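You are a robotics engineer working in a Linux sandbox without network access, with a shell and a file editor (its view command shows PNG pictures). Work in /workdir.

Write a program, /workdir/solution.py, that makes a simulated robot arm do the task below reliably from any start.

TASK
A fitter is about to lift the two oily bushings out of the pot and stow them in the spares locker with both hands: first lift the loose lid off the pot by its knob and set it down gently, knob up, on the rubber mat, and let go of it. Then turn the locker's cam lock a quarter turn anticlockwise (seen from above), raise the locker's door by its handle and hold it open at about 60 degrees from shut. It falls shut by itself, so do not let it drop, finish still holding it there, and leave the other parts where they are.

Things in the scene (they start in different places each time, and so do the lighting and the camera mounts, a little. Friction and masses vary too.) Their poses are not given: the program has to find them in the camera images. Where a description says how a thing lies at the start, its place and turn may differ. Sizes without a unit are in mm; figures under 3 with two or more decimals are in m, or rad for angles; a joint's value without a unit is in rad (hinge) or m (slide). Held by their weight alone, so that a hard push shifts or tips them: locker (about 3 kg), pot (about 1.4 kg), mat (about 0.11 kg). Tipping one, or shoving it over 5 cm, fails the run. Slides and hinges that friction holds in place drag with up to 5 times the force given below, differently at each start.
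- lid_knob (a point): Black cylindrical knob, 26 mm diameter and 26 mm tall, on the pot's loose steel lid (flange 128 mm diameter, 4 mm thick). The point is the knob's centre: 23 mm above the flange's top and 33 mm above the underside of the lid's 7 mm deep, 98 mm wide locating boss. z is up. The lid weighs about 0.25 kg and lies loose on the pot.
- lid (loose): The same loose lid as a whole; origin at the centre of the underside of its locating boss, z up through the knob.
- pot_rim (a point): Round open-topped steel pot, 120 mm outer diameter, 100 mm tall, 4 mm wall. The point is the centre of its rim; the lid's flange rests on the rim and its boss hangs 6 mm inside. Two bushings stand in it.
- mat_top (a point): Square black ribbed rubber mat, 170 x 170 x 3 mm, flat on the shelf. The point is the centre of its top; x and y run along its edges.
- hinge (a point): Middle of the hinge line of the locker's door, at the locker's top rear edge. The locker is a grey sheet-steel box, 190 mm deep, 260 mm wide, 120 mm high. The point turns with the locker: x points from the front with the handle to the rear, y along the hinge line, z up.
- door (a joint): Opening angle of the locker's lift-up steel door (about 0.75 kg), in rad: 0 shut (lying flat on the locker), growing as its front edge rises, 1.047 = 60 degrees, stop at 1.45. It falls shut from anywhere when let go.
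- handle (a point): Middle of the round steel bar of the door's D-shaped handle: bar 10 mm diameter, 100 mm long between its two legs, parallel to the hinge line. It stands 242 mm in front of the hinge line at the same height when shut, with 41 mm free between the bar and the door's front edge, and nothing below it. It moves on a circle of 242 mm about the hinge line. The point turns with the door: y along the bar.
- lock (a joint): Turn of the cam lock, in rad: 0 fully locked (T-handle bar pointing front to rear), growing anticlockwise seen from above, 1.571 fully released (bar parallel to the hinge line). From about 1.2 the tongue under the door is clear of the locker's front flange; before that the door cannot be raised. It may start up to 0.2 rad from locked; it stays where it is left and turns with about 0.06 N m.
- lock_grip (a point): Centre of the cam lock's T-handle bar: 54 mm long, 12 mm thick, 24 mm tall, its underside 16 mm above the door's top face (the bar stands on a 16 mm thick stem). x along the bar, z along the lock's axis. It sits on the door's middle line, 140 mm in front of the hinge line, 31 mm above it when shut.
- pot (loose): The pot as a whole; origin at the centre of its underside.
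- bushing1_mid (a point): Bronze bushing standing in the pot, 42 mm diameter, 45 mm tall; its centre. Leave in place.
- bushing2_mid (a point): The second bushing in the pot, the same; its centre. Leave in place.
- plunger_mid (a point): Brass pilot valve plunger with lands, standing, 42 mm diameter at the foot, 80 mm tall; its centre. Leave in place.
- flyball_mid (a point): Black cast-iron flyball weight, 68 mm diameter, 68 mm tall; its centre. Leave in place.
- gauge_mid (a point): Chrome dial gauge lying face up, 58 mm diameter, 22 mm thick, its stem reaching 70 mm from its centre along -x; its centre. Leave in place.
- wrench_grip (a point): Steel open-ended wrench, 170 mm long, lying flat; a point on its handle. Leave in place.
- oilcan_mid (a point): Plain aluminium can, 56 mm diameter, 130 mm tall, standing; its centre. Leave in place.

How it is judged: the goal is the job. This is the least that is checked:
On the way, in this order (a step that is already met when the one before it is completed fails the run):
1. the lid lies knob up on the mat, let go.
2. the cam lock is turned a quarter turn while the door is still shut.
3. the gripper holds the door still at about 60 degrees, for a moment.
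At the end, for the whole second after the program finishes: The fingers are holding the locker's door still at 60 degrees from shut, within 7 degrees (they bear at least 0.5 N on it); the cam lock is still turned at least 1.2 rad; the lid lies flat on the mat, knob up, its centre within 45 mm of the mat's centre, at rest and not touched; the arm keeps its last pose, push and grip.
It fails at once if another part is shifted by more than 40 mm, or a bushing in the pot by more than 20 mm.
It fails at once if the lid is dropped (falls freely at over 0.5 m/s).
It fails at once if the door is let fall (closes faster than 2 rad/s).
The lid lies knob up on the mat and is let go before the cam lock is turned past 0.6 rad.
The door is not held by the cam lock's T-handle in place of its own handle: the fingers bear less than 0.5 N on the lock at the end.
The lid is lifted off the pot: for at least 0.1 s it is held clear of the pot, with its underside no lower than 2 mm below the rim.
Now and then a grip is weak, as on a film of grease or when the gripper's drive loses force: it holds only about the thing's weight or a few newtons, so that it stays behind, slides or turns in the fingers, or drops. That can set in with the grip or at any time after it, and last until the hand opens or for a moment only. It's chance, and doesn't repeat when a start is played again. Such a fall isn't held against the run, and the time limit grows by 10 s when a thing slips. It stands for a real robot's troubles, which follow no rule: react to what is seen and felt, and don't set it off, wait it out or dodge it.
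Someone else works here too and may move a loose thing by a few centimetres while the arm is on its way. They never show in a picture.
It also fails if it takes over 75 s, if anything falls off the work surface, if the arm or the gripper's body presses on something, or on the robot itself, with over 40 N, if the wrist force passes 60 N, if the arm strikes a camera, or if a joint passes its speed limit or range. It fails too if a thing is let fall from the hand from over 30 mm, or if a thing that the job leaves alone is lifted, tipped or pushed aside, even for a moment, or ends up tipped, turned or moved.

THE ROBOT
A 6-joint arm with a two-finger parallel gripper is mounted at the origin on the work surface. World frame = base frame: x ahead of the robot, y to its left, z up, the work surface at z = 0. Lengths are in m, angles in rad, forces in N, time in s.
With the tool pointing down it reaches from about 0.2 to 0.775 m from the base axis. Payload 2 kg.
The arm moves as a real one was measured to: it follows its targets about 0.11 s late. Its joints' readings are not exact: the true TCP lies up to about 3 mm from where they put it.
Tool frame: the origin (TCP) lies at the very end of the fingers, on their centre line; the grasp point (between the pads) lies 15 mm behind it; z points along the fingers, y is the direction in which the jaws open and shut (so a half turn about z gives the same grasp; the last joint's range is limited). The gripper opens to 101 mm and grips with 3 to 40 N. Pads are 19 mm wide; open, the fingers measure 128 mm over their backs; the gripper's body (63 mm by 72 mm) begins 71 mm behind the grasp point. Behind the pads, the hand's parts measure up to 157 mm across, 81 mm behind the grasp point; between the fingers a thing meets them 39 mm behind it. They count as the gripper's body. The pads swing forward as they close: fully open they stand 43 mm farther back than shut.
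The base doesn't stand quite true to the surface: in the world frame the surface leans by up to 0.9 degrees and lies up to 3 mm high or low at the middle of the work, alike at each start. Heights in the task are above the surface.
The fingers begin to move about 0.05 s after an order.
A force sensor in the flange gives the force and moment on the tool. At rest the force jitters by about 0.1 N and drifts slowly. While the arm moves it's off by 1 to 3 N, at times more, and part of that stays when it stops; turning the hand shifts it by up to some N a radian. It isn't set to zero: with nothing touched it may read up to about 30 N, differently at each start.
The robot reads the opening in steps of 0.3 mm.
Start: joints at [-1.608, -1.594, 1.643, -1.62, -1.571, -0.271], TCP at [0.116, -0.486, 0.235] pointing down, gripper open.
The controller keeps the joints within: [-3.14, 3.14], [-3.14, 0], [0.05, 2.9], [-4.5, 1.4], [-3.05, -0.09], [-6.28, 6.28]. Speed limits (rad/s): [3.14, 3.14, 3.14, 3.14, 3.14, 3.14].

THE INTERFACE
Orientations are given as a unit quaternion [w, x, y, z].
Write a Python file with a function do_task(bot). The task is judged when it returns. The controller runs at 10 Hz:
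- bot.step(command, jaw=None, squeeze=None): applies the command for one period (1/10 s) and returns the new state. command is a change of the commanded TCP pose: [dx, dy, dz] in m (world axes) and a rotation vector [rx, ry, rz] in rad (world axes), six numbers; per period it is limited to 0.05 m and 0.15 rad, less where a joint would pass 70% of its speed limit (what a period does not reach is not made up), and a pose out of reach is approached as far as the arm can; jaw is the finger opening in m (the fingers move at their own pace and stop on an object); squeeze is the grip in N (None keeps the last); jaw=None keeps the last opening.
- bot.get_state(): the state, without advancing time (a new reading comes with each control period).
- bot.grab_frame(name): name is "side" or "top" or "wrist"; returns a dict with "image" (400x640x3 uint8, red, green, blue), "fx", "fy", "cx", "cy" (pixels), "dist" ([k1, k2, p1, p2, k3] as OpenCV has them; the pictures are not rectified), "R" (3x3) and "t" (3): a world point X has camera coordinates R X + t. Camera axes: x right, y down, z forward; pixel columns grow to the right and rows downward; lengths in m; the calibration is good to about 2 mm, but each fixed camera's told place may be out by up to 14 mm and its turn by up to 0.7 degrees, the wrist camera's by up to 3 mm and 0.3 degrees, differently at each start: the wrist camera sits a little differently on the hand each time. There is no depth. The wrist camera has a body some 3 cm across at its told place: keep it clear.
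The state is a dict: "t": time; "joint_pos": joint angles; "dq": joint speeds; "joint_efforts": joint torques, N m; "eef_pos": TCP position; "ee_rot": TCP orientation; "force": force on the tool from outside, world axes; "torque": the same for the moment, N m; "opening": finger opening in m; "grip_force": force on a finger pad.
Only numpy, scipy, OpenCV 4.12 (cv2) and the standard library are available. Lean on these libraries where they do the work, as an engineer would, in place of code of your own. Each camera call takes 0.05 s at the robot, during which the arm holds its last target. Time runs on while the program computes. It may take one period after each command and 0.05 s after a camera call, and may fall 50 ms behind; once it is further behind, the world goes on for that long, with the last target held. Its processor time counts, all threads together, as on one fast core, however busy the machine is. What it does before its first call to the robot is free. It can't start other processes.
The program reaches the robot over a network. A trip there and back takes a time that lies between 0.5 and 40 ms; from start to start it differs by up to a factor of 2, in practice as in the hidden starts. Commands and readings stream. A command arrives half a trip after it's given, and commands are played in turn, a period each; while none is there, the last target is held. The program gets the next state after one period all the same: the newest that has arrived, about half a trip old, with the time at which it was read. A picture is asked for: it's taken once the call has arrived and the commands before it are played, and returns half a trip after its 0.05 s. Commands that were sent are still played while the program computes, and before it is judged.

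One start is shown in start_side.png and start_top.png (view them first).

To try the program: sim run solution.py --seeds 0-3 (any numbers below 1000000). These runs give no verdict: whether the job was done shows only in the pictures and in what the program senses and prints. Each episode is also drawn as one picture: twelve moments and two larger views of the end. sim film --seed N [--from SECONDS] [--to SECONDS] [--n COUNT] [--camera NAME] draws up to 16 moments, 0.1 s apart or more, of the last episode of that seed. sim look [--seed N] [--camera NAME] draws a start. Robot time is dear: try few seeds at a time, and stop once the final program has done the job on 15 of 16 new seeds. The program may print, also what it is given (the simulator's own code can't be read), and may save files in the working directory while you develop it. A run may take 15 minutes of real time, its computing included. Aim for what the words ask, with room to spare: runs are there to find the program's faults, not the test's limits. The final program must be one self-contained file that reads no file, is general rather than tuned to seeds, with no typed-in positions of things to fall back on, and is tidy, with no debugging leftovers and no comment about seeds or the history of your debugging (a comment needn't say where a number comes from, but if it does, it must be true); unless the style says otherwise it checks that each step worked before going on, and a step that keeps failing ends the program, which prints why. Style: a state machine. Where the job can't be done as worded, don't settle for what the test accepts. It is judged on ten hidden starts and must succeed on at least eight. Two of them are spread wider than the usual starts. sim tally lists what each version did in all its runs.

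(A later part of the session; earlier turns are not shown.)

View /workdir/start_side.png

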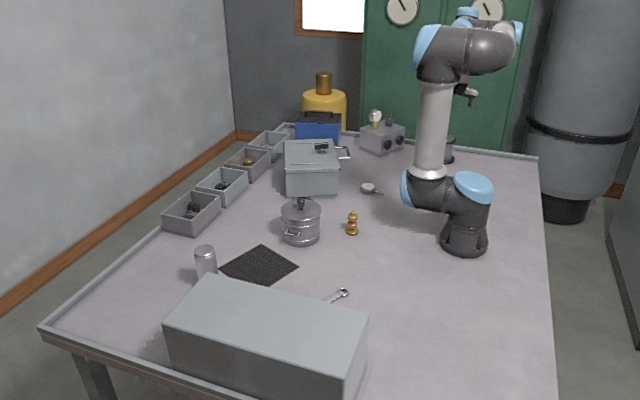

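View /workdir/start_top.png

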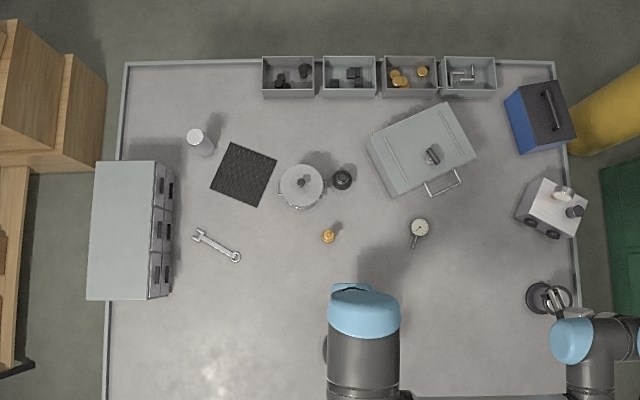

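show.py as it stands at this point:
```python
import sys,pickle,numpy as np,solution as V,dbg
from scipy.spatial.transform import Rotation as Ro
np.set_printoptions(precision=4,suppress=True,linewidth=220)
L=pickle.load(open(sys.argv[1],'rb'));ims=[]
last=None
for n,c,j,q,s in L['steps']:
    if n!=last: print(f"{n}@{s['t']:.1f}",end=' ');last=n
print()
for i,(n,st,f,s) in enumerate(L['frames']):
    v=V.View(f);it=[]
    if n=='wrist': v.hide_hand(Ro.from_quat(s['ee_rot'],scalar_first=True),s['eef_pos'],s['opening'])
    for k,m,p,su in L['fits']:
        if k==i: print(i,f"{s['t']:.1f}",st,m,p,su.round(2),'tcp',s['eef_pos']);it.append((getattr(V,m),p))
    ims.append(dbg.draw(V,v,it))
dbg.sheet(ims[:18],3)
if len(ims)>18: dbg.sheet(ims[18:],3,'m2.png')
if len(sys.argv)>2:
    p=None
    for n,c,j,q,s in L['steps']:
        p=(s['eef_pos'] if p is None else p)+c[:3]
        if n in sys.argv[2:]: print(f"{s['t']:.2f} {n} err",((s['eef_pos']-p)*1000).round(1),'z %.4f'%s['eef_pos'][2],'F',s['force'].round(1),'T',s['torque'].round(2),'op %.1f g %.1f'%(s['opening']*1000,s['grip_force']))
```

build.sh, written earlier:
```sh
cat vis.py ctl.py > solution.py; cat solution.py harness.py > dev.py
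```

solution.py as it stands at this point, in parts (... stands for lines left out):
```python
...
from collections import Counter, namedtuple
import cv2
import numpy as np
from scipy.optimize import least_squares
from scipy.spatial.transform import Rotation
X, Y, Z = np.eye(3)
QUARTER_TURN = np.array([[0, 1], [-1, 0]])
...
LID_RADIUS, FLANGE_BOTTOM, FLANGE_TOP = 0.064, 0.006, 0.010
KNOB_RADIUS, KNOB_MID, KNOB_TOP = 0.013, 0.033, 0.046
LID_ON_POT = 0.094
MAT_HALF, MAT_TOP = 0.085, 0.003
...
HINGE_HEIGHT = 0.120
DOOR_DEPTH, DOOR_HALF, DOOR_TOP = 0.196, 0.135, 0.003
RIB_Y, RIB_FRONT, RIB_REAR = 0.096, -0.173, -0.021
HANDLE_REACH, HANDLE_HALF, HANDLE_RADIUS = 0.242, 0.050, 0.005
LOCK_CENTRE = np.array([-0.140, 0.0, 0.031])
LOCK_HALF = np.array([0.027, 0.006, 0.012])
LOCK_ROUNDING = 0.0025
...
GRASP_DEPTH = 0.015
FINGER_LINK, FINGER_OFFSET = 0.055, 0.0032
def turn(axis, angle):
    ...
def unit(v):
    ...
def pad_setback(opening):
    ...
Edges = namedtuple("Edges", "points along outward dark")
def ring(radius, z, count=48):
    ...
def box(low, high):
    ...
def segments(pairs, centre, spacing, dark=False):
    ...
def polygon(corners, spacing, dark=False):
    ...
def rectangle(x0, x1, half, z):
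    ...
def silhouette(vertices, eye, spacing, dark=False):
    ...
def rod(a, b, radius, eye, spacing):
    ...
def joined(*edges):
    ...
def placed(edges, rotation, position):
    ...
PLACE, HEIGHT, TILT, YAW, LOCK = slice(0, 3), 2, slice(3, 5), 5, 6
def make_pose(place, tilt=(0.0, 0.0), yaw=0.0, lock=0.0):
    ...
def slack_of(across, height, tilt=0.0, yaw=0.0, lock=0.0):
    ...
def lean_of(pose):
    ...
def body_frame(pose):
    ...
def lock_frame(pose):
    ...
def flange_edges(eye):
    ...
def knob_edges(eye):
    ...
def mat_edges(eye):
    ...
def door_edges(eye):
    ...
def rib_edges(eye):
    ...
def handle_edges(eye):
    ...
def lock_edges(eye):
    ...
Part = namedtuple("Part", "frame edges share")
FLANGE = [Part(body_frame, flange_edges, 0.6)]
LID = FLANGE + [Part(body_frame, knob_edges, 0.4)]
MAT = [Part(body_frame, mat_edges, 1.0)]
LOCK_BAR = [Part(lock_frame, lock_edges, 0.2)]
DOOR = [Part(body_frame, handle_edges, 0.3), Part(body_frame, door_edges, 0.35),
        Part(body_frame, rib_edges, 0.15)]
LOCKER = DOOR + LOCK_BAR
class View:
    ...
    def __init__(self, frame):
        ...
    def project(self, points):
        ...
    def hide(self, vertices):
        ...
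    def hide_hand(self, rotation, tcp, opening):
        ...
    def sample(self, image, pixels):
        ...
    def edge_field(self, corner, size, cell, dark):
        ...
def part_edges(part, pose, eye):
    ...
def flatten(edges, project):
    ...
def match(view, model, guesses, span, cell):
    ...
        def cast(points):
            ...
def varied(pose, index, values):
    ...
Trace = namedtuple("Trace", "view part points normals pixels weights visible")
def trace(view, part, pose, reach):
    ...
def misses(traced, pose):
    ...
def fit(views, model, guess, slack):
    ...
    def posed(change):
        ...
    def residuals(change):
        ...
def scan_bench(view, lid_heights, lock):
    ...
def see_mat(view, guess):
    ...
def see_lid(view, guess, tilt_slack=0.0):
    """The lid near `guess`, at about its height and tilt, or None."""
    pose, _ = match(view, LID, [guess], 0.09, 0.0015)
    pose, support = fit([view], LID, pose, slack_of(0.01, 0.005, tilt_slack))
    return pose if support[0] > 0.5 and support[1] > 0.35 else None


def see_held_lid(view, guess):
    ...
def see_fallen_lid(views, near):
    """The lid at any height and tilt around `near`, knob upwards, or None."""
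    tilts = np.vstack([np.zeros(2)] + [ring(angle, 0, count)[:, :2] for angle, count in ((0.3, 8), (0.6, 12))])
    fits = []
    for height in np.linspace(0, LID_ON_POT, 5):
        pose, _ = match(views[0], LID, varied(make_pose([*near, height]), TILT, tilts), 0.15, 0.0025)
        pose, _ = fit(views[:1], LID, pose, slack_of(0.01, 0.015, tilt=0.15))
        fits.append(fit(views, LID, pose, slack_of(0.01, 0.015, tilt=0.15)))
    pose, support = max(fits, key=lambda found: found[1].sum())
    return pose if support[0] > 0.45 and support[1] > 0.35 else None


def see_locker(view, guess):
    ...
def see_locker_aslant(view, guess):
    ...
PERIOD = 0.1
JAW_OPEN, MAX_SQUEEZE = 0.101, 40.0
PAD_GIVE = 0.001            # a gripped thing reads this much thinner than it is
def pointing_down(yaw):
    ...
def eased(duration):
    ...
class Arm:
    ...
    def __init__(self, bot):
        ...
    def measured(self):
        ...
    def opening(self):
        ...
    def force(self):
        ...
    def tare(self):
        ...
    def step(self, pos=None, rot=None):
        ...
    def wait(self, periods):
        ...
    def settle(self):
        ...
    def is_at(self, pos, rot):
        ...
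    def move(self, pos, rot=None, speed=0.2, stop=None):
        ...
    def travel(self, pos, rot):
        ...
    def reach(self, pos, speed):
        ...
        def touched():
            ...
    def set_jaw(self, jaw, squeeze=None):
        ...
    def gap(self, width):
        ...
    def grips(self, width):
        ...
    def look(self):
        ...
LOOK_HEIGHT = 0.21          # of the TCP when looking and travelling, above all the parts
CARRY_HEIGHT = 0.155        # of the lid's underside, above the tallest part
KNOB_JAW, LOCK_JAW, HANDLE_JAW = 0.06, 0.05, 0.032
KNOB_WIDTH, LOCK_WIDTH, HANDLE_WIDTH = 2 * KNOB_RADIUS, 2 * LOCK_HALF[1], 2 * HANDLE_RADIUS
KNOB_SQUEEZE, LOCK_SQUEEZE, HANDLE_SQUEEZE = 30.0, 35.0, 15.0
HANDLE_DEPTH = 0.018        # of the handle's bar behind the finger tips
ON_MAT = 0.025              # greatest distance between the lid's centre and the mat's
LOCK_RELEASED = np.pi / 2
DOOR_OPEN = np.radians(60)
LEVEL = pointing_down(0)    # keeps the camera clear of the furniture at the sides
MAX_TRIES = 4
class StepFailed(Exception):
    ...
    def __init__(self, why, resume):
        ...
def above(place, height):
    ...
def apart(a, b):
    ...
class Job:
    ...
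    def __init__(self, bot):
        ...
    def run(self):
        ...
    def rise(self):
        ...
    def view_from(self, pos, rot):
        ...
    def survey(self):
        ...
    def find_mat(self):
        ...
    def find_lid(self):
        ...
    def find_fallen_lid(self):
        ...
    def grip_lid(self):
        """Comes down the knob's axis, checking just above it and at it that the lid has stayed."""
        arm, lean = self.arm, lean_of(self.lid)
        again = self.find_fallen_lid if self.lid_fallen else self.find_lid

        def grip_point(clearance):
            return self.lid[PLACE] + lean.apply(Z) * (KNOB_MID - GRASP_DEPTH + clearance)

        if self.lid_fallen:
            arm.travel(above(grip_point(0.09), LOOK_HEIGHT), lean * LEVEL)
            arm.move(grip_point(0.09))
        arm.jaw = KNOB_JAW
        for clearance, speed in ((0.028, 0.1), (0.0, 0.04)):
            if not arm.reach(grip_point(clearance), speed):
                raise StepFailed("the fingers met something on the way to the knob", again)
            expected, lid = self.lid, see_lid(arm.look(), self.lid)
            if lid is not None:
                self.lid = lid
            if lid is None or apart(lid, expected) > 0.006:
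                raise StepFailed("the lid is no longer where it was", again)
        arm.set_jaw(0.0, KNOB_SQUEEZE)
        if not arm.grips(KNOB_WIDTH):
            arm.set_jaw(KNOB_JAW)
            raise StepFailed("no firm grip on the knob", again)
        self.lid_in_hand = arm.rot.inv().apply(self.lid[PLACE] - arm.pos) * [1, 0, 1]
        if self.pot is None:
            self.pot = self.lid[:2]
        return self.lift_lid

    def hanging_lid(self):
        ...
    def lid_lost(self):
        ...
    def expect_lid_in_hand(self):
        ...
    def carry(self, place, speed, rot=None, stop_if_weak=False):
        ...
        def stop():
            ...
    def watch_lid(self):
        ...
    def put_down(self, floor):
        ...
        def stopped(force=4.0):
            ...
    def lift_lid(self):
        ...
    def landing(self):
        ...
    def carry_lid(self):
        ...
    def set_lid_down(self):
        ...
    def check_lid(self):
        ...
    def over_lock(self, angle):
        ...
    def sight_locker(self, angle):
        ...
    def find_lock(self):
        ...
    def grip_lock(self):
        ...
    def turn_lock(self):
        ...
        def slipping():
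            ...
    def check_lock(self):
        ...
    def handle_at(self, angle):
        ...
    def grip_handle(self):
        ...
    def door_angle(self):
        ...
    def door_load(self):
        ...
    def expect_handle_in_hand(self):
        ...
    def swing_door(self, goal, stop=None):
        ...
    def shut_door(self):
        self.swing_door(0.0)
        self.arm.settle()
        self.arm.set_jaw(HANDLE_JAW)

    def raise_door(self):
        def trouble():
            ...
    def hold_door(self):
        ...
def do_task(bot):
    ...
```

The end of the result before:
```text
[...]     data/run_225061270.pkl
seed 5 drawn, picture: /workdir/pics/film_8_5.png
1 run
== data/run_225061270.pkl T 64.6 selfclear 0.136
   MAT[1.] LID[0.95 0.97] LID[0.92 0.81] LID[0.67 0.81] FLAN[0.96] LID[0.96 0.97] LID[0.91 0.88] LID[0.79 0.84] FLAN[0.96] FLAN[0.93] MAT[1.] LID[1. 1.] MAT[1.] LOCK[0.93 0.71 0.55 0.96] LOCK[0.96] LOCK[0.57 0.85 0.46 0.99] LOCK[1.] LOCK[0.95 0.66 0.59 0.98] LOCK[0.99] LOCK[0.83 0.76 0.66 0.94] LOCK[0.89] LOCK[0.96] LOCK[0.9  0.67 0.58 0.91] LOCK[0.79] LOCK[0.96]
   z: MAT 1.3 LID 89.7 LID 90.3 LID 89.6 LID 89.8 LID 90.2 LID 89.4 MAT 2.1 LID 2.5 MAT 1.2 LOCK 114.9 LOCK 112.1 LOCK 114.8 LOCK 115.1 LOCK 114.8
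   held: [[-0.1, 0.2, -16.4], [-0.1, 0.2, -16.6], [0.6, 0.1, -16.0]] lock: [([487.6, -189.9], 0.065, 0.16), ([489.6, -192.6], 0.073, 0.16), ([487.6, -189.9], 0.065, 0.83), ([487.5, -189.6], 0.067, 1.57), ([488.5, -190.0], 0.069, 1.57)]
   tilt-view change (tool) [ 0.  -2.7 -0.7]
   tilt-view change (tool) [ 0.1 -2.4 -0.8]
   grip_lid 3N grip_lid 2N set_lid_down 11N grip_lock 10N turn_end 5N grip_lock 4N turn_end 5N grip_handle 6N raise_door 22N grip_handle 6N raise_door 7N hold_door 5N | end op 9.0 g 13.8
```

```bash
cd /workdir; python3 - <<'E'
s=open('ctl.py').read()
s=s.replace("        self.swing_door(0.0)\n","        self.swing_door(0.0, stop=lambda: self.door < 0.05 and self.door_load()[0] < -1.0)\n")
open('ctl.py','w').write(s)
E
sh build.sh
cat > inject2.py <<'E'

_cnt = Counter()
_step0 = _Bot.step
def _step(s, c, jaw=None, squeeze=None):
    n = _state_name(); _cnt[n] += 1
    if n == 'carry_lid' and 6 <= _cnt[n] < 8: jaw = 0.04
    return _step0(s, c, jaw, squeeze)
_Bot.step = _step
E
cat dev.py inject2.py > dev_drop.py; sim run dev_drop.py --seeds 6 | tee out.txt
```

```text
seed 6: stopped at 27.64 s: the force at the wrist passed 60 N (27.64 s, 4.36 s of it while the program computed)
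  peaks (forces smoothed over 0.04 s; joint_speed as a share of its limit): {'wrist_N': 65.05, 'joint_speed': 0.36}
  printed:
    10.6 s, carry_lid: the lid slipped out of the fingers
    13.1 s, find_fallen_lid: no lid with its knob upwards in view
    data/run_225099781.pkl
seed 6 drawn, picture: /workdir/pics/film_9_6.png
1 run
```

```bash
cd /workdir; python3 show.py data/run_225099781.pkl grip_lid | tail -62; sim film --seed 6 --from 10 --to 11.6 --camera side
```

View /workdir/m.png

View /workdir/pics/film_9_6.png

```text
7 13.1 find_fallen_lid LID [ 0.4428  0.2314 -0.0021 -0.5917 -0.0741  0.      0.    ] [0.62 0.14] tcp [0.3602 0.2542 0.2501]
7 13.1 find_fallen_lid LID [0.4564 0.2363 0.0365 0.5383 0.3417 0.     0.    ] [0.93 0.  ] tcp [0.3602 0.2542 0.2501]
7 13.1 find_fallen_lid LID [0.457  0.2368 0.0383 0.5401 0.3572 0.     0.    ] [0.69 0.08] tcp [0.3602 0.2542 0.2501]
7 13.1 find_fallen_lid LID [0.4566 0.2364 0.0375 0.5408 0.3456 0.     0.    ] [0.93 0.  ] tcp [0.3602 0.2542 0.2501]
7 13.1 find_fallen_lid LID [0.4569 0.2368 0.0381 0.5391 0.3567 0.     0.    ] [0.69 0.08] tcp [0.3602 0.2542 0.2501]
7 13.1 find_fallen_lid LID [ 0.498   0.1056  0.0706 -0.4633  0.382   0.      0.    ] [0.42 0.44] tcp [0.3602 0.2542 0.2501]
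7 13.1 find_fallen_lid LID [ 0.4977  0.101   0.0589 -0.43    0.3415  0.      0.    ] [0.28 0.39] tcp [0.3602 0.2542 0.2501]
7 13.1 find_fallen_lid LID [ 0.4923  0.1173  0.0924 -0.4925  0.2205  0.      0.    ] [0.4  0.06] tcp [0.3602 0.2542 0.2501]
7 13.1 find_fallen_lid LID [ 0.4918  0.1195  0.0933 -0.329   0.2169  0.      0.    ] [0.34 0.18] tcp [0.3602 0.2542 0.2501]
9 22.0 find_mat MAT [0.3898 0.217  0.0023 0.     0.     0.1074 0.    ] [0.83] tcp [0.3801 0.2119 0.21  ]
11 24.5 find_fallen_lid LID [ 0.5415  0.0603 -0.0187  0.2731 -0.4965  0.      0.    ] [0.55 0.59] tcp [0.4302 0.045  0.2501]
11 24.5 find_fallen_lid LID [ 0.5416  0.0596 -0.0197  0.2439 -0.4728  0.      0.    ] [0.55 0.52] tcp [0.4302 0.045  0.2501]
11 24.5 find_fallen_lid LID [ 0.5471  0.0597 -0.0064  0.256  -0.4265  0.      0.    ] [0.54 0.47] tcp [0.4302 0.045  0.2501]
11 24.5 find_fallen_lid LID [ 0.5448  0.0593 -0.0201  0.2651 -0.3553  0.      0.    ] [0.53 0.45] tcp [0.4302 0.045  0.2501]
11 24.5 find_fallen_lid LID [ 0.5344  0.0407  0.0224 -0.2662  0.1534  0.      0.    ] [0.41 0.5 ] tcp [0.4302 0.045  0.2501]
11 24.5 find_fallen_lid LID [ 0.5361  0.0396  0.0283 -0.2692  0.1207  0.      0.    ] [0.45 0.48] tcp [0.4302 0.045  0.2501]
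11 24.5 find_fallen_lid LID [0.4472 0.0719 0.0641 0.3078 0.2036 0.     0.    ] [0.38 0.22] tcp [0.4302 0.045  0.2501]
11 24.5 find_fallen_lid LID [0.4466 0.0701 0.0626 0.323  0.2065 0.     0.    ] [0.38 0.09] tcp [0.4302 0.045  0.2501]
11 24.5 find_fallen_lid LID [ 0.5215  0.057   0.1114 -0.0456  0.6558  0.      0.    ] [0.43 0.41] tcp [0.4302 0.045  0.2501]
11 24.5 find_fallen_lid LID [ 0.5177  0.0565  0.1107 -0.0781  0.6461  0.      0.    ] [0.32 0.23] tcp [0.4302 0.045  0.2501]
5.98 grip_lid err [-0.6 -0.3  3.3] z 0.2095 F [-8.1  9.4  1.6] T [ 0.24  0.26 -0.44] op 98.5 g 0.0
6.08 grip_lid err [-0.9 -0.5  9.3] z 0.2056 F [-8.4  8.8  3.4] T [ 0.25  0.28 -0.44] op 91.0 g 0.0
6.18 grip_lid err [-1.2 -0.7 13.7] z 0.1965 F [-8.6  9.   2.1] T [ 0.24  0.24 -0.43] op 79.8 g 0.0
6.28 grip_lid err [-1.4 -0.8 15.6] z 0.1837 F [-8.   9.1  2.9] T [ 0.25  0.26 -0.43] op 65.6 g 0.0
6.38 grip_lid err [-1.4 -0.8 14.9] z 0.1695 F [-8.4  9.6  1.8] T [ 0.23  0.24 -0.42] op 60.1 g 0.0
6.48 grip_lid err [-1.3 -0.7 11.5] z 0.1562 F [-8.1  9.7  0.5] T [ 0.25  0.24 -0.42] op 60.1 g 0.0
6.58 grip_lid err [-1.  -0.4  5.5] z 0.1464 F [-7.9  8.9  0.5] T [ 0.24  0.23 -0.42] op 60.1 g 0.0
6.68 grip_lid err [-0.7 -0.2  1. ] z 0.1419 F [-7.8  9.1  0.9] T [ 0.24  0.24 -0.43] op 60.1 g 0.0
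6.78 grip_lid err [-0.5 -0.2  0.1] z 0.1410 F [-8.   9.4  1.5] T [ 0.24  0.24 -0.43] op 60.1 g 0.0
6.95 grip_lid err [-0.4 -0.1  1.3] z 0.1407 F [-8.   9.3  1.8] T [ 0.26  0.23 -0.4 ] op 60.1 g 0.0
7.05 grip_lid err [-0.3 -0.1  3.8] z 0.1392 F [-8.4  9.5  1.8] T [ 0.24  0.26 -0.44] op 60.1 g 0.0
7.15 grip_lid err [-0.3 -0.1  5.5] z 0.1355 F [-7.9  8.9  1.8] T [ 0.23  0.24 -0.42] op 60.1 g 0.0
7.25 grip_lid err [-0.3 -0.1  6.3] z 0.1303 F [-8.   9.3  1.1] T [ 0.25  0.24 -0.45] op 60.1 g 0.0
7.35 grip_lid err [-0.3 -0.1  6. ] z 0.1245 F [-8.4  9.1  1.7] T [ 0.23  0.25 -0.42] op 60.1 g 0.0
7.45 grip_lid err [-0.4 -0.1  4.6] z 0.1191 F [-8.2  9.3  1.4] T [ 0.26  0.24 -0.43] op 60.1 g 0.0
7.55 grip_lid err [-0.5 -0.1  2.3] z 0.1153 F [-7.9  8.8  0.9] T [ 0.24  0.26 -0.41] op 60.1 g 0.0
7.65 grip_lid err [-0.5 -0.2  0.4] z 0.1134 F [-8.   9.2  1.3] T [ 0.22  0.24 -0.44] op 60.1 g 0.0
7.75 grip_lid err [-0.5 -0.1  0.1] z 0.1131 F [-7.8  9.3  1.6] T [ 0.23  0.25 -0.43] op 60.1 g 0.0
7.91 grip_lid err [-0.5 -0.1 -0. ] z 0.1130 F [-7.6  9.2  1.3] T [ 0.26  0.23 -0.44] op 56.1 g 0.0
8.01 grip_lid err [-0.5 -0.1  0. ] z 0.1130 F [-7.8  9.3  1.5] T [ 0.22  0.25 -0.42] op 43.4 g 0.0
8.11 grip_lid err [-0.5 -0.1  0. ] z 0.1130 F [-7.8  9.5  1.7] T [ 0.22  0.23 -0.44] op 30.6 g 0.0
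8.21 grip_lid err [-0.3 -0.1  0.3] z 0.1133 F [-8.2  8.9  3.7] T [ 0.36  0.26 -0.41] op 24.9 g 27.7
8.31 grip_lid err [-0.3 -0.1  0.3] z 0.1133 F [-7.9  8.7  4.1] T [ 0.38  0.29 -0.41] op 24.9 g 27.8
25.81 grip_lid err [-3.3  0.3  1.8] z 0.2496 F [-7.4  9.6  1.5] T [ 0.26  0.23 -0.42] op 100.9 g 0.0
25.91 grip_lid err [-8.3  1.2  5.2] z 0.2473 F [-7.4  9.4  1.9] T [ 0.29  0.29 -0.42] op 100.9 g 0.0
26.01 grip_lid err [-12.3   2.    7.6] z 0.2418 F [-8.2  9.3  2. ] T [ 0.24  0.4  -0.39] op 100.9 g 0.0
26.11 grip_lid err [-14.1   2.6   8.5] z 0.2342 F [-8.1  9.   1.1] T [ 0.18  0.57 -0.33] op 100.9 g 0.0
26.21 grip_lid err [-13.6   2.6   8. ] z 0.2259 F [-7.  10.2  1. ] T [ 0.1   0.75 -0.29] op 100.9 g 0.0
26.31 grip_lid err [-10.8   2.1   6.1] z 0.2183 F [-8.3  9.4  0.1] T [ 0.02  0.94 -0.27] op 100.9 g 0.0
26.41 grip_lid err [-5.9  0.9  2.7] z 0.2126 F [-7.6  9.8 -0.4] T [-0.06  1.07 -0.21] op 100.9 g 0.0
26.51 grip_lid err [-1.8 -0.1  0.2] z 0.2102 F [-7.7  9.4  0.2] T [-0.07  1.11 -0.21] op 100.9 g 0.0
26.61 grip_lid err [-0.7 -0.3  0. ] z 0.2100 F [-7.6  9.7  0.9] T [-0.01  1.08 -0.19] op 100.9 g 0.0
26.71 grip_lid err [-0.5 -0.2 -0. ] z 0.2100 F [-7.4  9.7  0.8] T [-0.01  1.07 -0.16] op 100.9 g 0.0
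26.81 grip_lid err [-0.4 -0.2  3.3] z 0.2094 F [-7.1  9.5  1.4] T [ 0.    1.05 -0.17] op 100.9 g 0.0
26.91 grip_lid err [-0.3 -0.2  9.6] z 0.2054 F [-7.5  9.4  1.6] T [ 0.03  1.01 -0.19] op 100.9 g 0.0
27.01 grip_lid err [-0.2 -0.3 15.3] z 0.1957 F [-6.8 10.1  1.3] T [-0.    1.03 -0.18] op 100.9 g 0.0
27.11 grip_lid err [-0.1 -0.3 19.2] z 0.1811 F [-7.2 10.4  1.1] T [-0.02  1.03 -0.18] op 100.9 g 0.0
27.21 grip_lid err [-0.1 -0.3 21.3] z 0.1630 F [-8.3  8.5  0.9] T [-0.03  1.07 -0.18] op 100.9 g 0.0
27.31 grip_lid err [-0.1 -0.3 21.8] z 0.1432 F [-7.5  9.4  1.7] T [-0.03  1.05 -0.18] op 100.9 g 0.0
27.41 grip_lid err [-0.2 -0.3 20.4] z 0.1232 F [-7.8  9.9  0.4] T [-0.02  1.08 -0.16] op 100.9 g 0.0
27.51 grip_lid err [-0.2 -0.3 17.3] z 0.1048 F [-7.8 10.  -0.2] T [-0.02  1.1  -0.17] op 100.9 g 0.0
27.61 grip_lid err [ 1.1 -0.4 14.3] z 0.0915 F [-26.9  21.2  71.3] T [ 3.61 -3.48  1.59] op 100.9 g 35.5
picture: /workdir/pics/part_0_6.png
```

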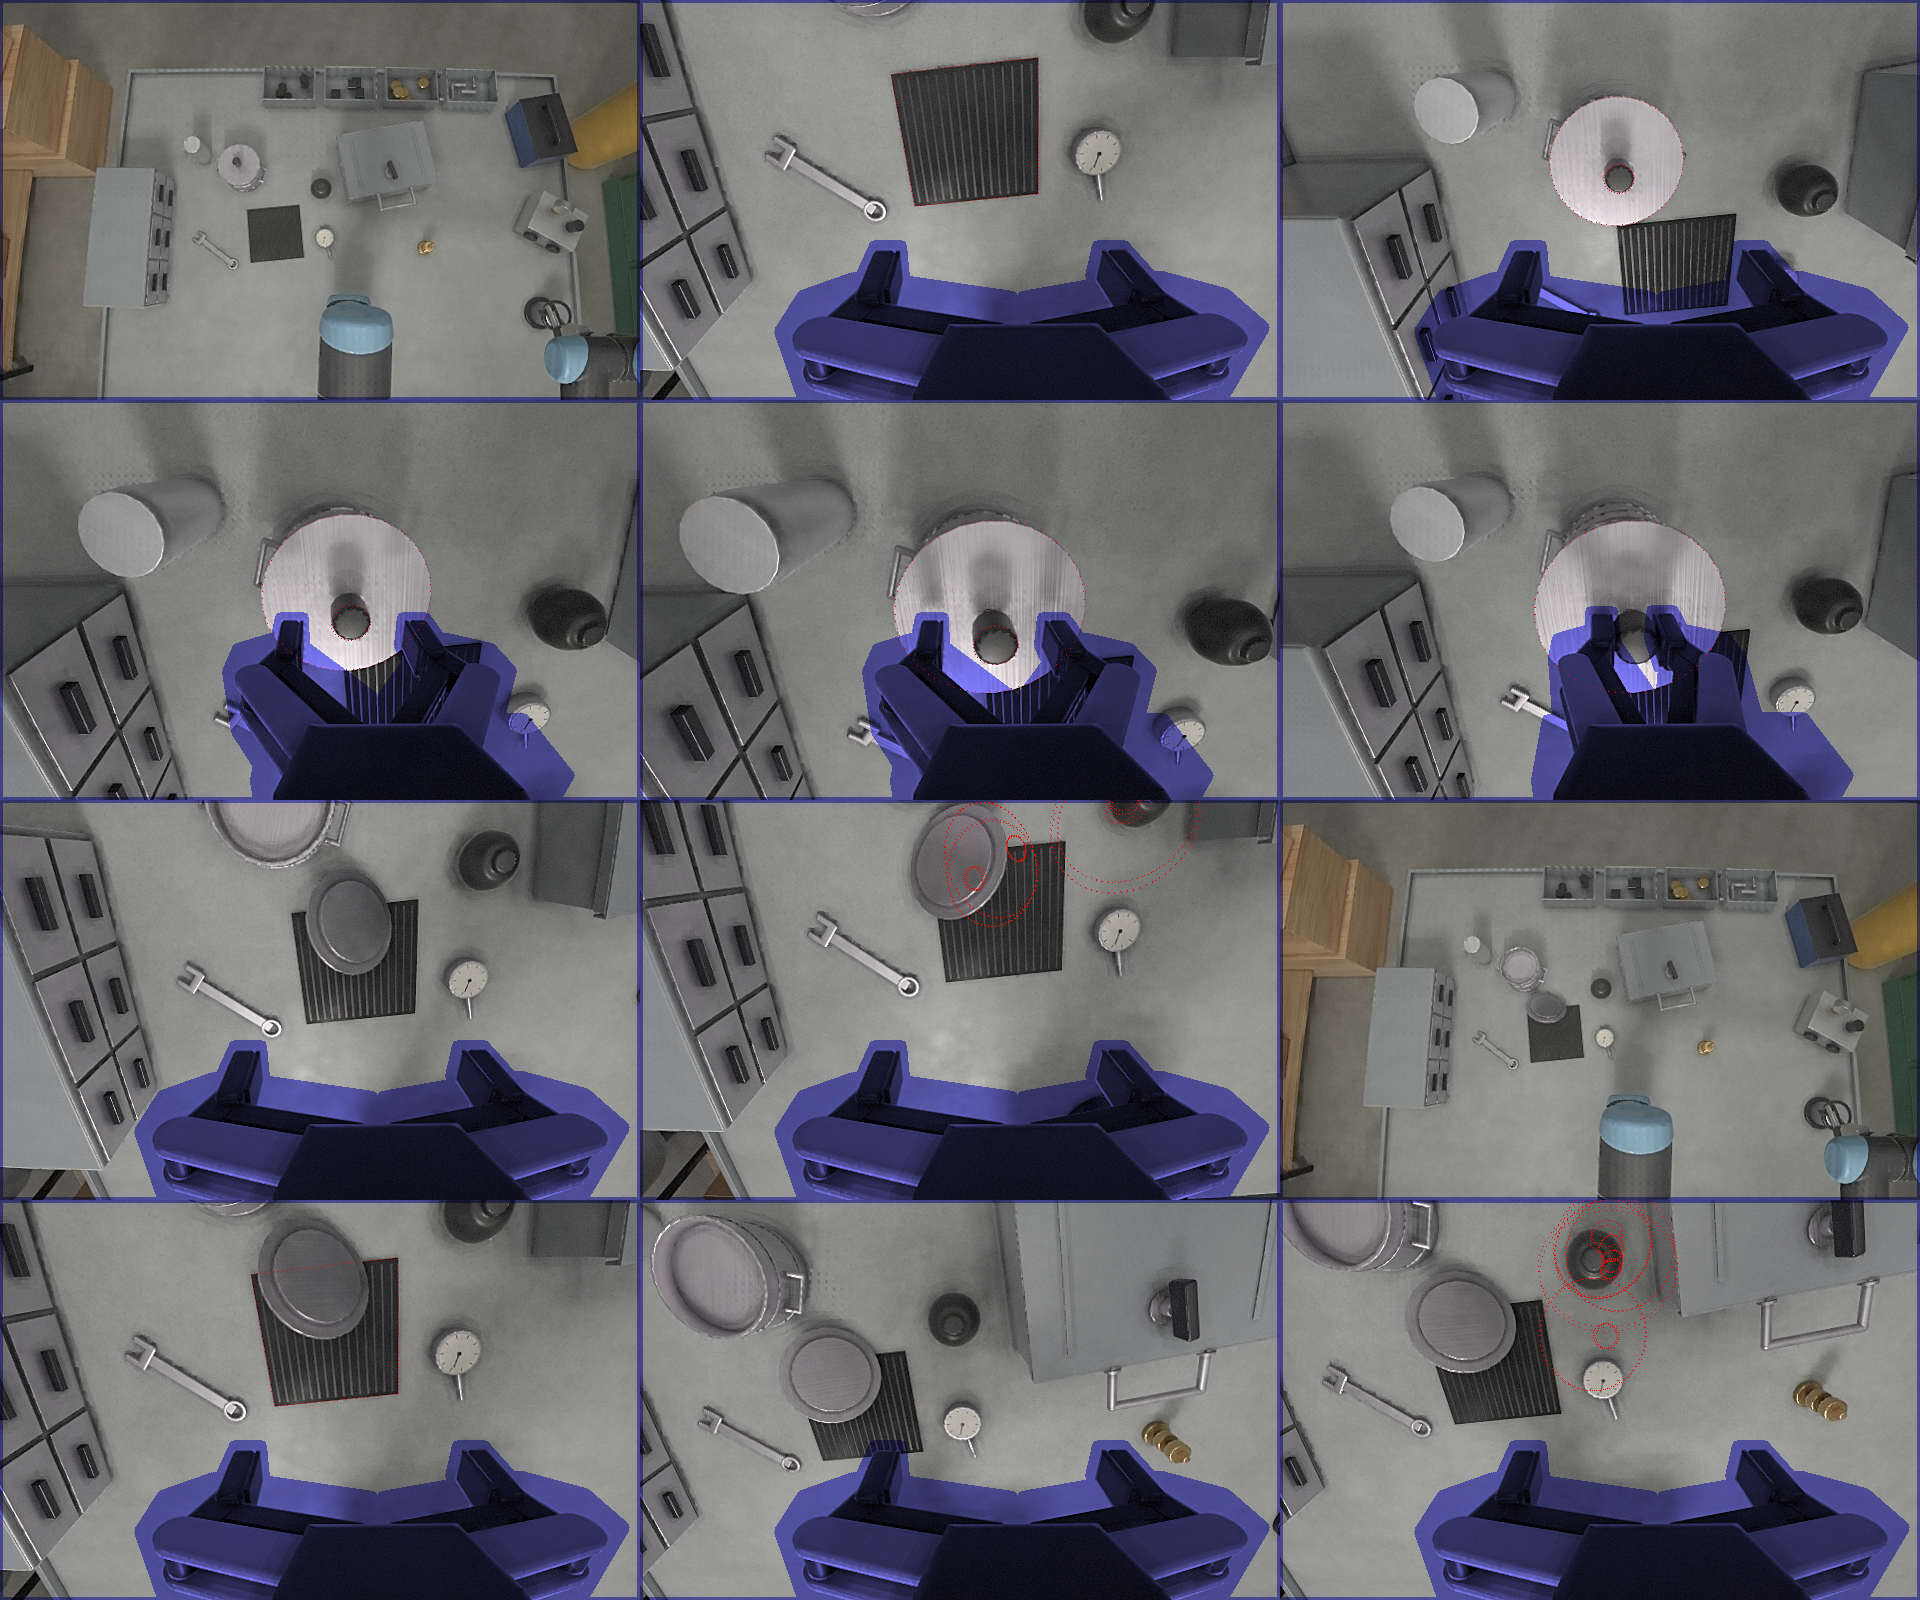

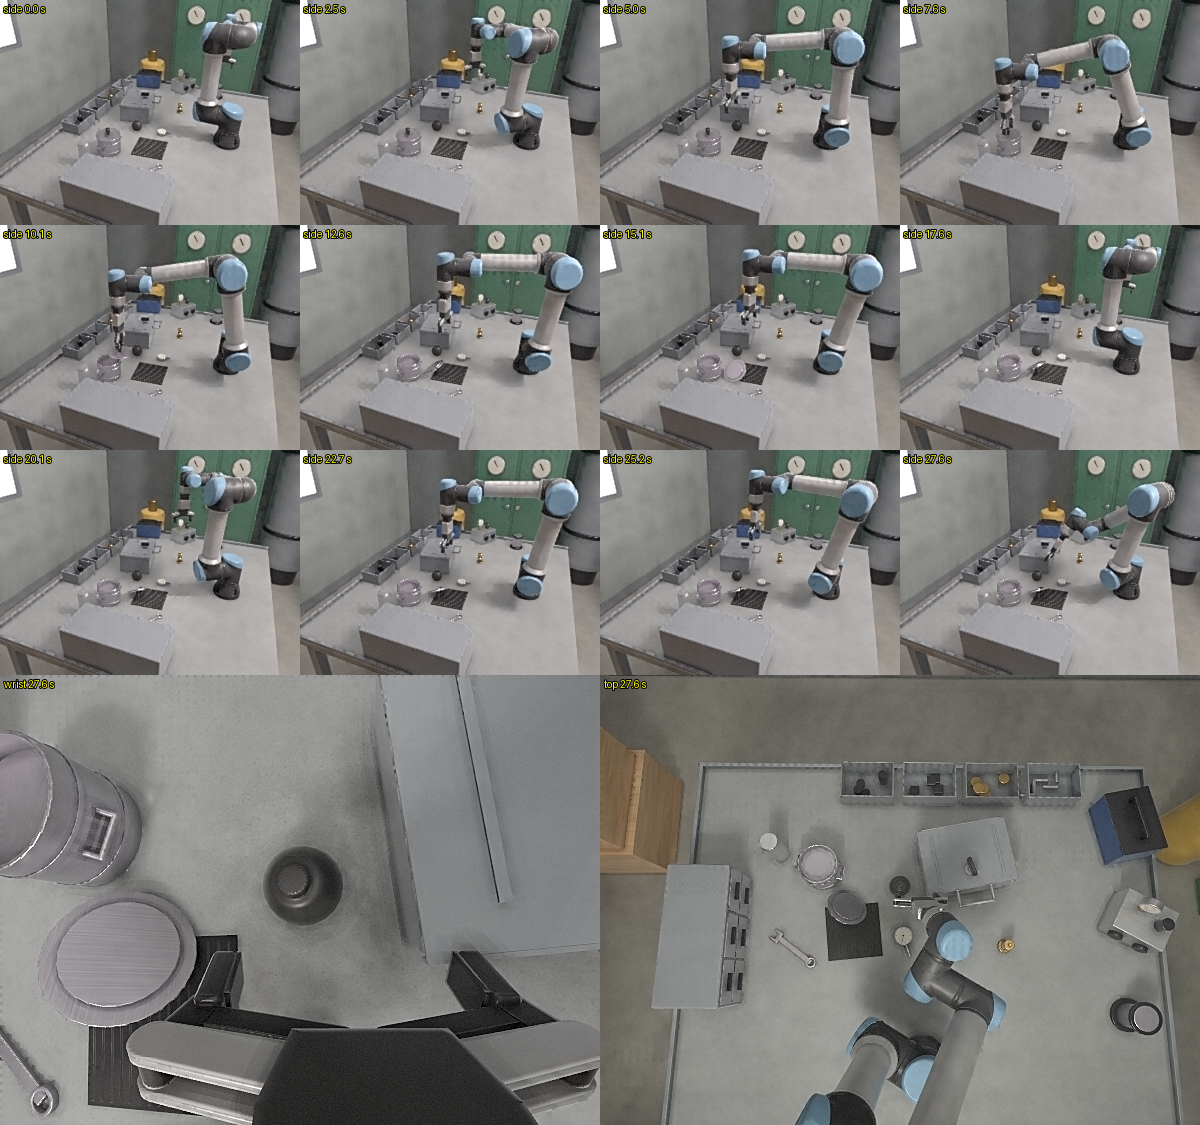

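```bash
cd /workdir; python3 - <<'E'
s=open('ctl.py').read()
def rep(a,b):
    global s
    assert s.count(a)==1,a
    s=s.replace(a,b)
rep('''    pose, support = max(fits, key=lambda found: found[1].sum())
    return pose if support[0] > 0.45 and support[1] > 0.35 else None
''','''    pose, support = max(fits, key=lambda found: found[1].sum())
    rotation, place = body_frame(pose)
    lowest = place[2] + min(rotation.apply(ring(LID_RADIUS, FLANGE_BOTTOM))[:, 2].min(), 0)
    return pose if support[0] > 0.7 and support[1] > 0.5 and lowest > -0.012 else None
''')
rep('''        if self.lid_fallen:
            arm.travel(above(grip_point(0.09), LOOK_HEIGHT), lean * LEVEL)
            arm.move(grip_point(0.09))
        arm.jaw = KNOB_JAW
        for clearance, speed in ((0.028, 0.1), (0.0, 0.04)):
            if not arm.reach(grip_point(clearance), speed):
                raise StepFailed("the fingers met something on the way to the knob", again)
''','''        arm.jaw = KNOB_JAW
        stages = [(0.028, 0.1), (0.0, 0.04)]
        if self.lid_fallen:
            # It may lie among other things: come down from high up, and slowly.
            clearance = (LOOK_HEIGHT - 0.03 - grip_point(0)[2]) / lean.apply(Z)[2]
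            arm.travel(grip_point(clearance), lean * LEVEL)
            stages = [(0.028, 0.05), (0.0, 0.03)]
        for clearance, speed in stages:
            if not arm.reach(grip_point(clearance), speed):
                raise StepFailed("the fingers met something on the way to the knob", again)
''')
rep("return pose if support[0] > 0.5 and support[1] > 0.35 else None","return pose if support[0] > 0.55 and support[1] > 0.4 else None")
open('ctl.py','w').write(s)
E
sh build.sh
cat > t12.py <<'E'
import pickle,numpy as np,solution as V
from scipy.spatial.transform import Rotation as Ro
L=pickle.load(open('data/run_225099781.pkl','rb'))
def vw(i):
    n,st,f,s=L['frames'][i];v=V.View(f);v.hide_hand(Ro.from_quat(s['ee_rot'],scalar_first=True),s['eef_pos'],s['opening']);return v
print(V.see_fallen_lid([vw(10),vw(11)],[.53,.045]),V.see_fallen_lid([vw(6),vw(7)],[.46,.254]))
E
python3 t12.py
for d in 0.022 0.13; do cat > inj.py <<E

_step0 = _Bot.step; _inj = dict(p=None, n=0)
def _step(s, c, jaw=None, squeeze=None):
    if _state_name() == 'carry_lid':
        if _inj['p'] is None: _inj['p'] = s.last['eef_pos'].copy()
        if np.linalg.norm(s.last['eef_pos'] - _inj['p']) > $d - 0.018 and _inj['n'] < 2: jaw = 0.04; _inj['n'] += 1
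    return _step0(s, c, jaw, squeeze)
_Bot.step = _step
E
cat dev.py inj.py > dev_drop_$d.py; done
(sim run dev_drop_0.022.py --seeds 7; sim run dev_drop_0.13.py --seeds 117) | tee out.txt; python3 summ.py $(grep -o 'data/run_[0-9]*.pklx*' out.txt)
```

```text
None None
seed 7: ran (49.51 s, 2.95 s of it while the program computed)
  peaks (forces smoothed over 0.04 s; joint_speed as a share of its limit): {'wrist_N': 8.32, 'joint_speed': 0.57}
  printed:
    11.4 s, carry_lid: the lid slipped out of the fingers
    Done: lid 1 mm from the mat's centre, lock at 1.57 rad, door held at 60 degrees.
    data/run_225189135.pkl
seed 7 drawn, picture: /workdir/pics/film_10_7.png
1 run
seed 117: ran (53.93 s, 2.83 s of it while the program computed)
  peaks (forces smoothed over 0.04 s; joint_speed as a share of its limit): {'wrist_N': 7.81, 'joint_speed': 0.61}; upsets: ['mat was moved 29 mm at 3.7 s']
  printed:
    12.3 s, carry_lid: the lid slipped out of the fingers
    Done: lid 2 mm from the mat's centre, lock at 1.52 rad, door held at 60 degrees.
    data/run_225228501.pkl
seed 117 drawn, picture: /workdir/pics/film_11_117.png
1 run
== data/run_225189135.pkl T 48.0 selfclear 0.158
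   MAT[1.] LID[0.99 1.  ] LID[1.   0.88] LID[1.   0.88] FLAN[0.98] LID[0.89 0.84] LID[1.   0.75] LID[0.98 0.59] FLAN[0.98] FLAN[1.] MAT[1.] LID[1. 1.] MAT[1.] LOCK[0.68 0.94 0.54 0.95] LOCK[0.95] LOCK[0.73 0.59 0.74 0.82] LOCK[0.86] LOCK[0.68 0.93 0.54 0.92] LOCK[0.86] LOCK[0.99]
   z: MAT 2.0 LID 92.3 LID 92.5 LID 92.5 LID 98.7 LID 97.7 LID 97.8 MAT 2.9 LID 3.0 MAT 2.1 LOCK 116.3 LOCK 116.7 LOCK 116.5
   held: [[-0.0, 1.2, -17.3], [-0.3, 1.1, -17.3], [-0.2, 1.6, -16.7]] lock: [([488.3, -263.5], -0.025, 0.15), ([490.4, -262.5], -0.021, 0.15), ([488.3, -263.5], -0.024, 1.57)]
   tilt-view change (tool) [ 0.7 -4.1 -0.6]
   grip_lid 4N grip_lid 4N set_lid_down 6N grip_lock 8N turn_end 6N grip_handle 5N raise_door 7N hold_door 5N | end op 9.0 g 13.2
== data/run_225228501.pkl T 52.4 selfclear 0.172
   MAT[1.] LID[0.99 0.94] LID[0.92 0.84] LID[0.86 0.84] FLAN[0.91] LID[1. 1.] LID[0.96 0.78] LID[0.84 0.81] FLAN[1.] FLAN[0.98] MAT[1.] LID[1.   0.94] MAT[1.] LOCK[0.65 0.78 0.73 0.98] LOCK[0.98] LOCK[0.9  0.98 0.25 0.7 ] LOCK[0.94] LOCK[0.48 0.96 0.64 0.96] LOCK[0.89] LOCK[1.]
   z: MAT -2.8 LID 90.2 LID 91.2 LID 91.5 LID -6.6 LID -3.4 LID -3.5 MAT -2.2 LID -1.3 MAT -3.0 LOCK 111.9 LOCK 109.4 LOCK 111.5
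   held: [[-0.3, 0.5, -16.0], [-0.4, -0.0, -16.6], [-0.1, 0.3, -16.3]] lock: [([496.6, -337.2], 0.061, 0.13), ([498.0, -338.5], 0.067, 0.13), ([496.8, -337.3], 0.066, 1.52)]
   tilt-view change (tool) [ 0.8 -2.2 -0.9]
   grip_lid 3N grip_lid 3N set_lid_down 6N grip_lock 9N turn_end 6N grip_handle 6N raise_door 7N hold_door 5N | end op 9.0 g 14.0
```

View /workdir/pics/film_11_117.png

```bash
cd /workdir; python3 show.py data/run_225228501.pkl turn_lock | tail -30; python3 show.py data/run_225189135.pkl | grep -E "fallen|grip_lid"
```

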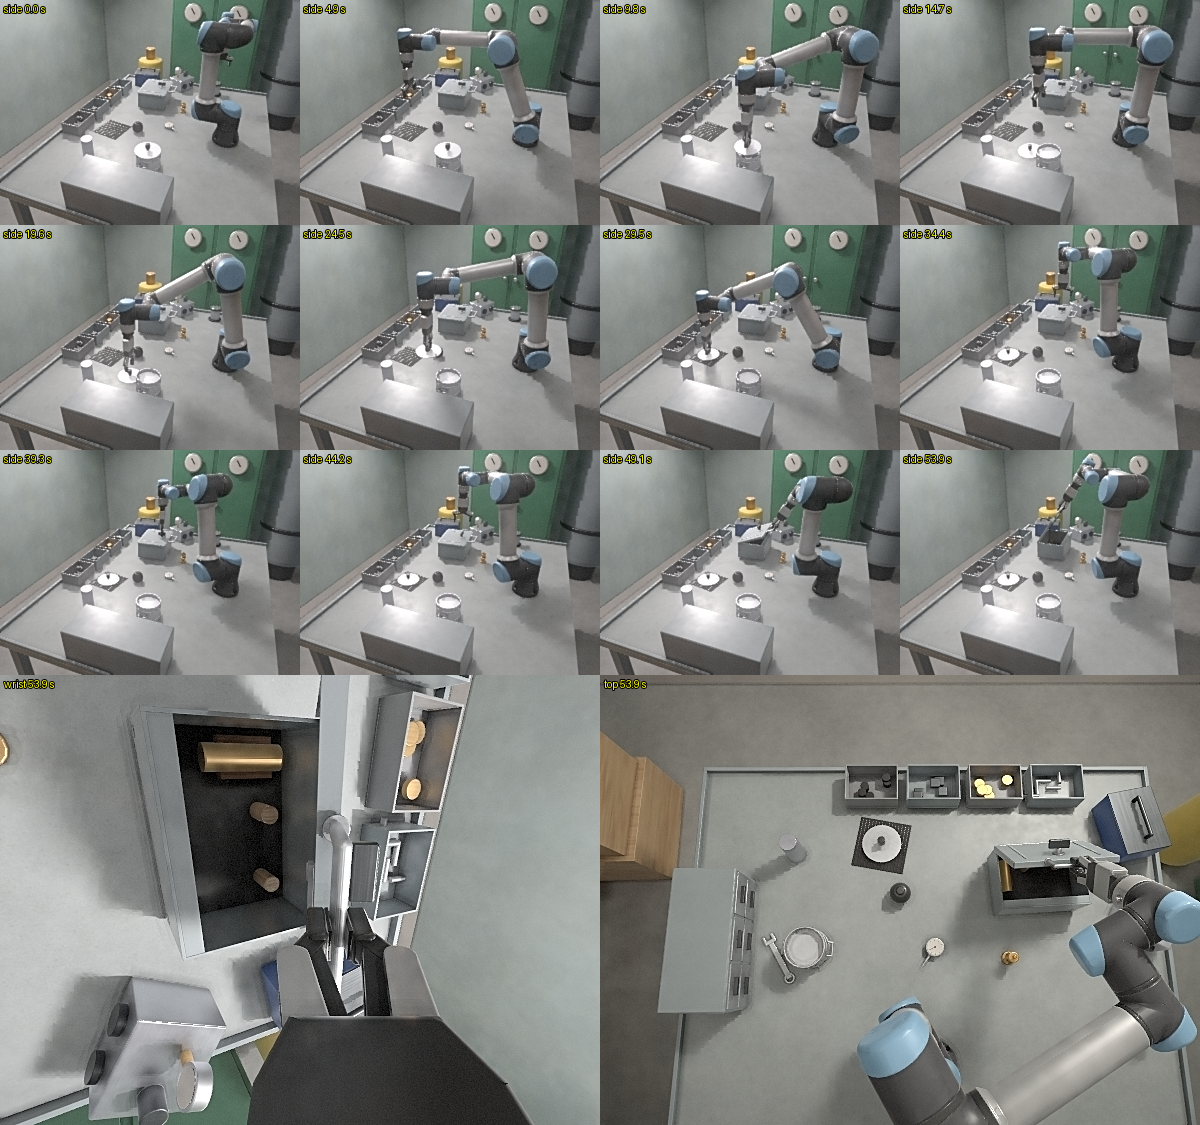

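```text
16 45.4 grip_handle LOCK_BAR [ 0.6341 -0.3275  0.1113  0.      0.      0.0657  1.5173] [1.] tcp [ 0.38   -0.3465  0.1375]
39.48 turn_lock err [-0.2  0.2  0.4] z 0.1288 F [-7.5 13.8  1.1] T [ 0.79  0.59 -0.09] op 11.8 g 29.9
39.58 turn_lock err [-0.2  0.1  0.4] z 0.1287 F [-7.3 13.6  1. ] T [ 0.78  0.59 -0.15] op 11.8 g 29.9
39.68 turn_lock err [-0.2  0.1  0.4] z 0.1287 F [-7.3 13.2  1.2] T [ 0.74  0.55 -0.22] op 11.8 g 29.9
39.78 turn_lock err [-0.2  0.1  0.4] z 0.1288 F [-7.1 13.1  1.2] T [ 0.66  0.5  -0.3 ] op 11.8 g 30.5
39.88 turn_lock err [-0.2  0.1  0.4] z 0.1288 F [-7.3 13.4  0.9] T [ 0.58  0.45 -0.31] op 11.8 g 30.5
39.98 turn_lock err [-0.2  0.1  0.3] z 0.1287 F [-7.  13.4  0.1] T [ 0.47  0.39 -0.31] op 11.8 g 30.5
40.08 turn_lock err [-0.2 -0.   0.4] z 0.1288 F [-6.9 12.9  0.4] T [ 0.36  0.3  -0.29] op 11.8 g 30.5
40.18 turn_lock err [-0.2 -0.1  0.4] z 0.1288 F [-8.2 12.3  0.4] T [ 0.25  0.18 -0.31] op 11.8 g 30.5
40.28 turn_lock err [-0.2 -0.1  0.4] z 0.1288 F [-7.5 11.8  0.2] T [ 0.11  0.08 -0.3 ] op 11.8 g 30.5
40.38 turn_lock err [-0.1 -0.2  0.4] z 0.1288 F [-6.7 12.2 -0.1] T [-0.01 -0.07 -0.28] op 11.8 g 30.4
40.48 turn_lock err [-0.1 -0.2  0.4] z 0.1288 F [-7.  12.2 -1.3] T [-0.15 -0.21 -0.28] op 11.8 g 30.4
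40.58 turn_lock err [-0.  -0.2  0.4] z 0.1288 F [-6.5 11.9 -1. ] T [-0.28 -0.38 -0.28] op 11.8 g 30.4
40.68 turn_lock err [ 0.  -0.2  0.4] z 0.1288 F [-8.  11.4 -1.3] T [-0.38 -0.55 -0.27] op 11.8 g 30.3
40.78 turn_lock err [ 0.  -0.2  0.4] z 0.1288 F [-6.7 12.1 -1.8] T [-0.48 -0.71 -0.27] op 11.8 g 30.3
40.88 turn_lock err [ 0.1 -0.3  0.5] z 0.1288 F [-6.9 10.8 -1.9] T [-0.55 -0.9  -0.26] op 11.8 g 30.3
40.98 turn_lock err [ 0.1 -0.3  0.4] z 0.1288 F [-6.6 10.9 -2.1] T [-0.6  -1.05 -0.26] op 11.8 g 30.2
41.08 turn_lock err [ 0.2 -0.3  0.5] z 0.1288 F [-6.9 10.7 -2.9] T [-0.64 -1.2  -0.25] op 11.8 g 30.2
41.18 turn_lock err [ 0.2 -0.3  0.4] z 0.1288 F [-7.  10.4 -2.7] T [-0.69 -1.32 -0.26] op 11.8 g 30.2
41.28 turn_lock err [ 0.3 -0.3  0.5] z 0.1288 F [-6.9  9.7 -3. ] T [-0.73 -1.42 -0.25] op 11.8 g 30.2
41.38 turn_lock err [ 0.3 -0.3  0.5] z 0.1288 F [-6.4  9.3 -2.6] T [-0.72 -1.51 -0.24] op 11.8 g 30.2
41.48 turn_lock err [ 0.3 -0.3  0.5] z 0.1288 F [-6.6  9.7 -2.9] T [-0.72 -1.53 -0.23] op 11.8 g 30.2
41.58 turn_lock err [ 0.3 -0.3  0.5] z 0.1288 F [-6.3  9.8 -2.9] T [-0.74 -1.56 -0.23] op 11.8 g 30.2
41.68 turn_lock err [ 0.3 -0.3  0.4] z 0.1288 F [-6.6  9.7 -3.1] T [-0.72 -1.57 -0.23] op 11.8 g 30.2
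41.78 turn_lock err [ 0.3 -0.3  0.5] z 0.1288 F [-6.6  9.7 -3. ] T [-0.74 -1.55 -0.22] op 11.8 g 30.2
41.88 turn_lock err [ 0.2 -0.2  0.3] z 0.1286 F [-6.5  7.9 -7.9] T [-1.51 -1.5  -0.06] op 15.0 g 2.9
41.98 turn_lock err [-0.3  0.  -0. ] z 0.1283 F [-10.1  11.3  -5.3] T [-0.28 -0.26 -0.02] op 27.5 g 0.0
42.08 turn_lock err [-0.3  0.   0. ] z 0.1284 F [-10.2  11.2  -5.3] T [-0.27 -0.26 -0.  ] op 40.2 g 0.0
42.18 turn_lock err [-0.2 -0.   0. ] z 0.1284 F [-10.1  11.3  -5.2] T [-0.28 -0.26 -0.01] op 50.0 g 0.0
42.28 turn_lock err [-0.3 -0.  -0. ] z 0.1283 F [-10.2  11.3  -5.3] T [-0.28 -0.26 -0.01] op 50.0 g 0.0
find_mat@1.2 find_lid@5.4 grip_lid@6.9 lift_lid@9.4 carry_lid@10.6 find_fallen_lid@11.5 grip_lid@15.3 lift_lid@19.1 carry_lid@20.8 set_lid_down@23.5 check_lid@26.0 find_lock@27.7 grip_lock@32.6 turn_lock@35.4 check_lock@38.3 grip_handle@39.8 raise_door@43.1 hold_door@46.9 
3 7.8 grip_lid LID [0.4183 0.2097 0.0925 0.     0.     0.     0.    ] [1.   0.88] tcp [0.4187 0.2095 0.1384]
4 8.8 grip_lid LID [0.4182 0.2098 0.0925 0.     0.     0.     0.    ] [1.   0.88] tcp [0.4183 0.2097 0.1106]
7 14.0 find_fallen_lid LID [ 0.3799  0.193   0.0037 -0.1953  0.1712  0.      0.    ] [0.54 0.56] tcp [0.4057 0.2384 0.2501]
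7 14.0 find_fallen_lid LID [ 0.3828  0.192   0.0054 -0.2494  0.1009  0.      0.    ] [0.53 0.48] tcp [0.4057 0.2384 0.2501]
7 14.0 find_fallen_lid LID [ 0.4062  0.2063  0.0503 -0.1245  0.1332  0.      0.    ] [0.51 0.66] tcp [0.4057 0.2384 0.2501]
7 14.0 find_fallen_lid LID [ 0.4228  0.2132  0.0775 -0.0835  0.0705  0.      0.    ] [0.63 0.59] tcp [0.4057 0.2384 0.2501]
7 14.0 find_fallen_lid LID [ 0.3653  0.2063  0.0226 -0.0269  0.6374  0.      0.    ] [0.64 0.53] tcp [0.4057 0.2384 0.2501]
7 14.0 find_fallen_lid LID [ 0.3611  0.2037  0.0186 -0.0639  0.6683  0.      0.    ] [0.49 0.36] tcp [0.4057 0.2384 0.2501]
7 14.0 find_fallen_lid LID [ 0.3995  0.2138  0.0687 -0.0268  0.4674  0.      0.    ] [0.54 0.81] tcp [0.4057 0.2384 0.2501]
7 14.0 find_fallen_lid LID [ 0.4121  0.2154  0.0869 -0.0498  0.4535  0.      0.    ] [0.45 0.67] tcp [0.4057 0.2384 0.2501]
7 14.0 find_fallen_lid LID [ 0.4402  0.2236  0.0979  0.095  -0.1269  0.      0.    ] [0.86 0.84] tcp [0.4057 0.2384 0.2501]
7 14.0 find_fallen_lid LID [ 0.4408  0.2236  0.0987  0.0887 -0.1314  0.      0.    ] [0.89 0.84] tcp [0.4057 0.2384 0.2501]
8 17.2 grip_lid LID [ 0.4397  0.2229  0.0977  0.0887 -0.1314  0.      0.    ] [1.   0.75] tcp [0.4347 0.2195 0.1442]
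9 18.4 grip_lid LID [ 0.4397  0.2231  0.0978  0.0887 -0.1314  0.      0.    ] [0.98 0.59] tcp [0.4373 0.2213 0.1155]
```

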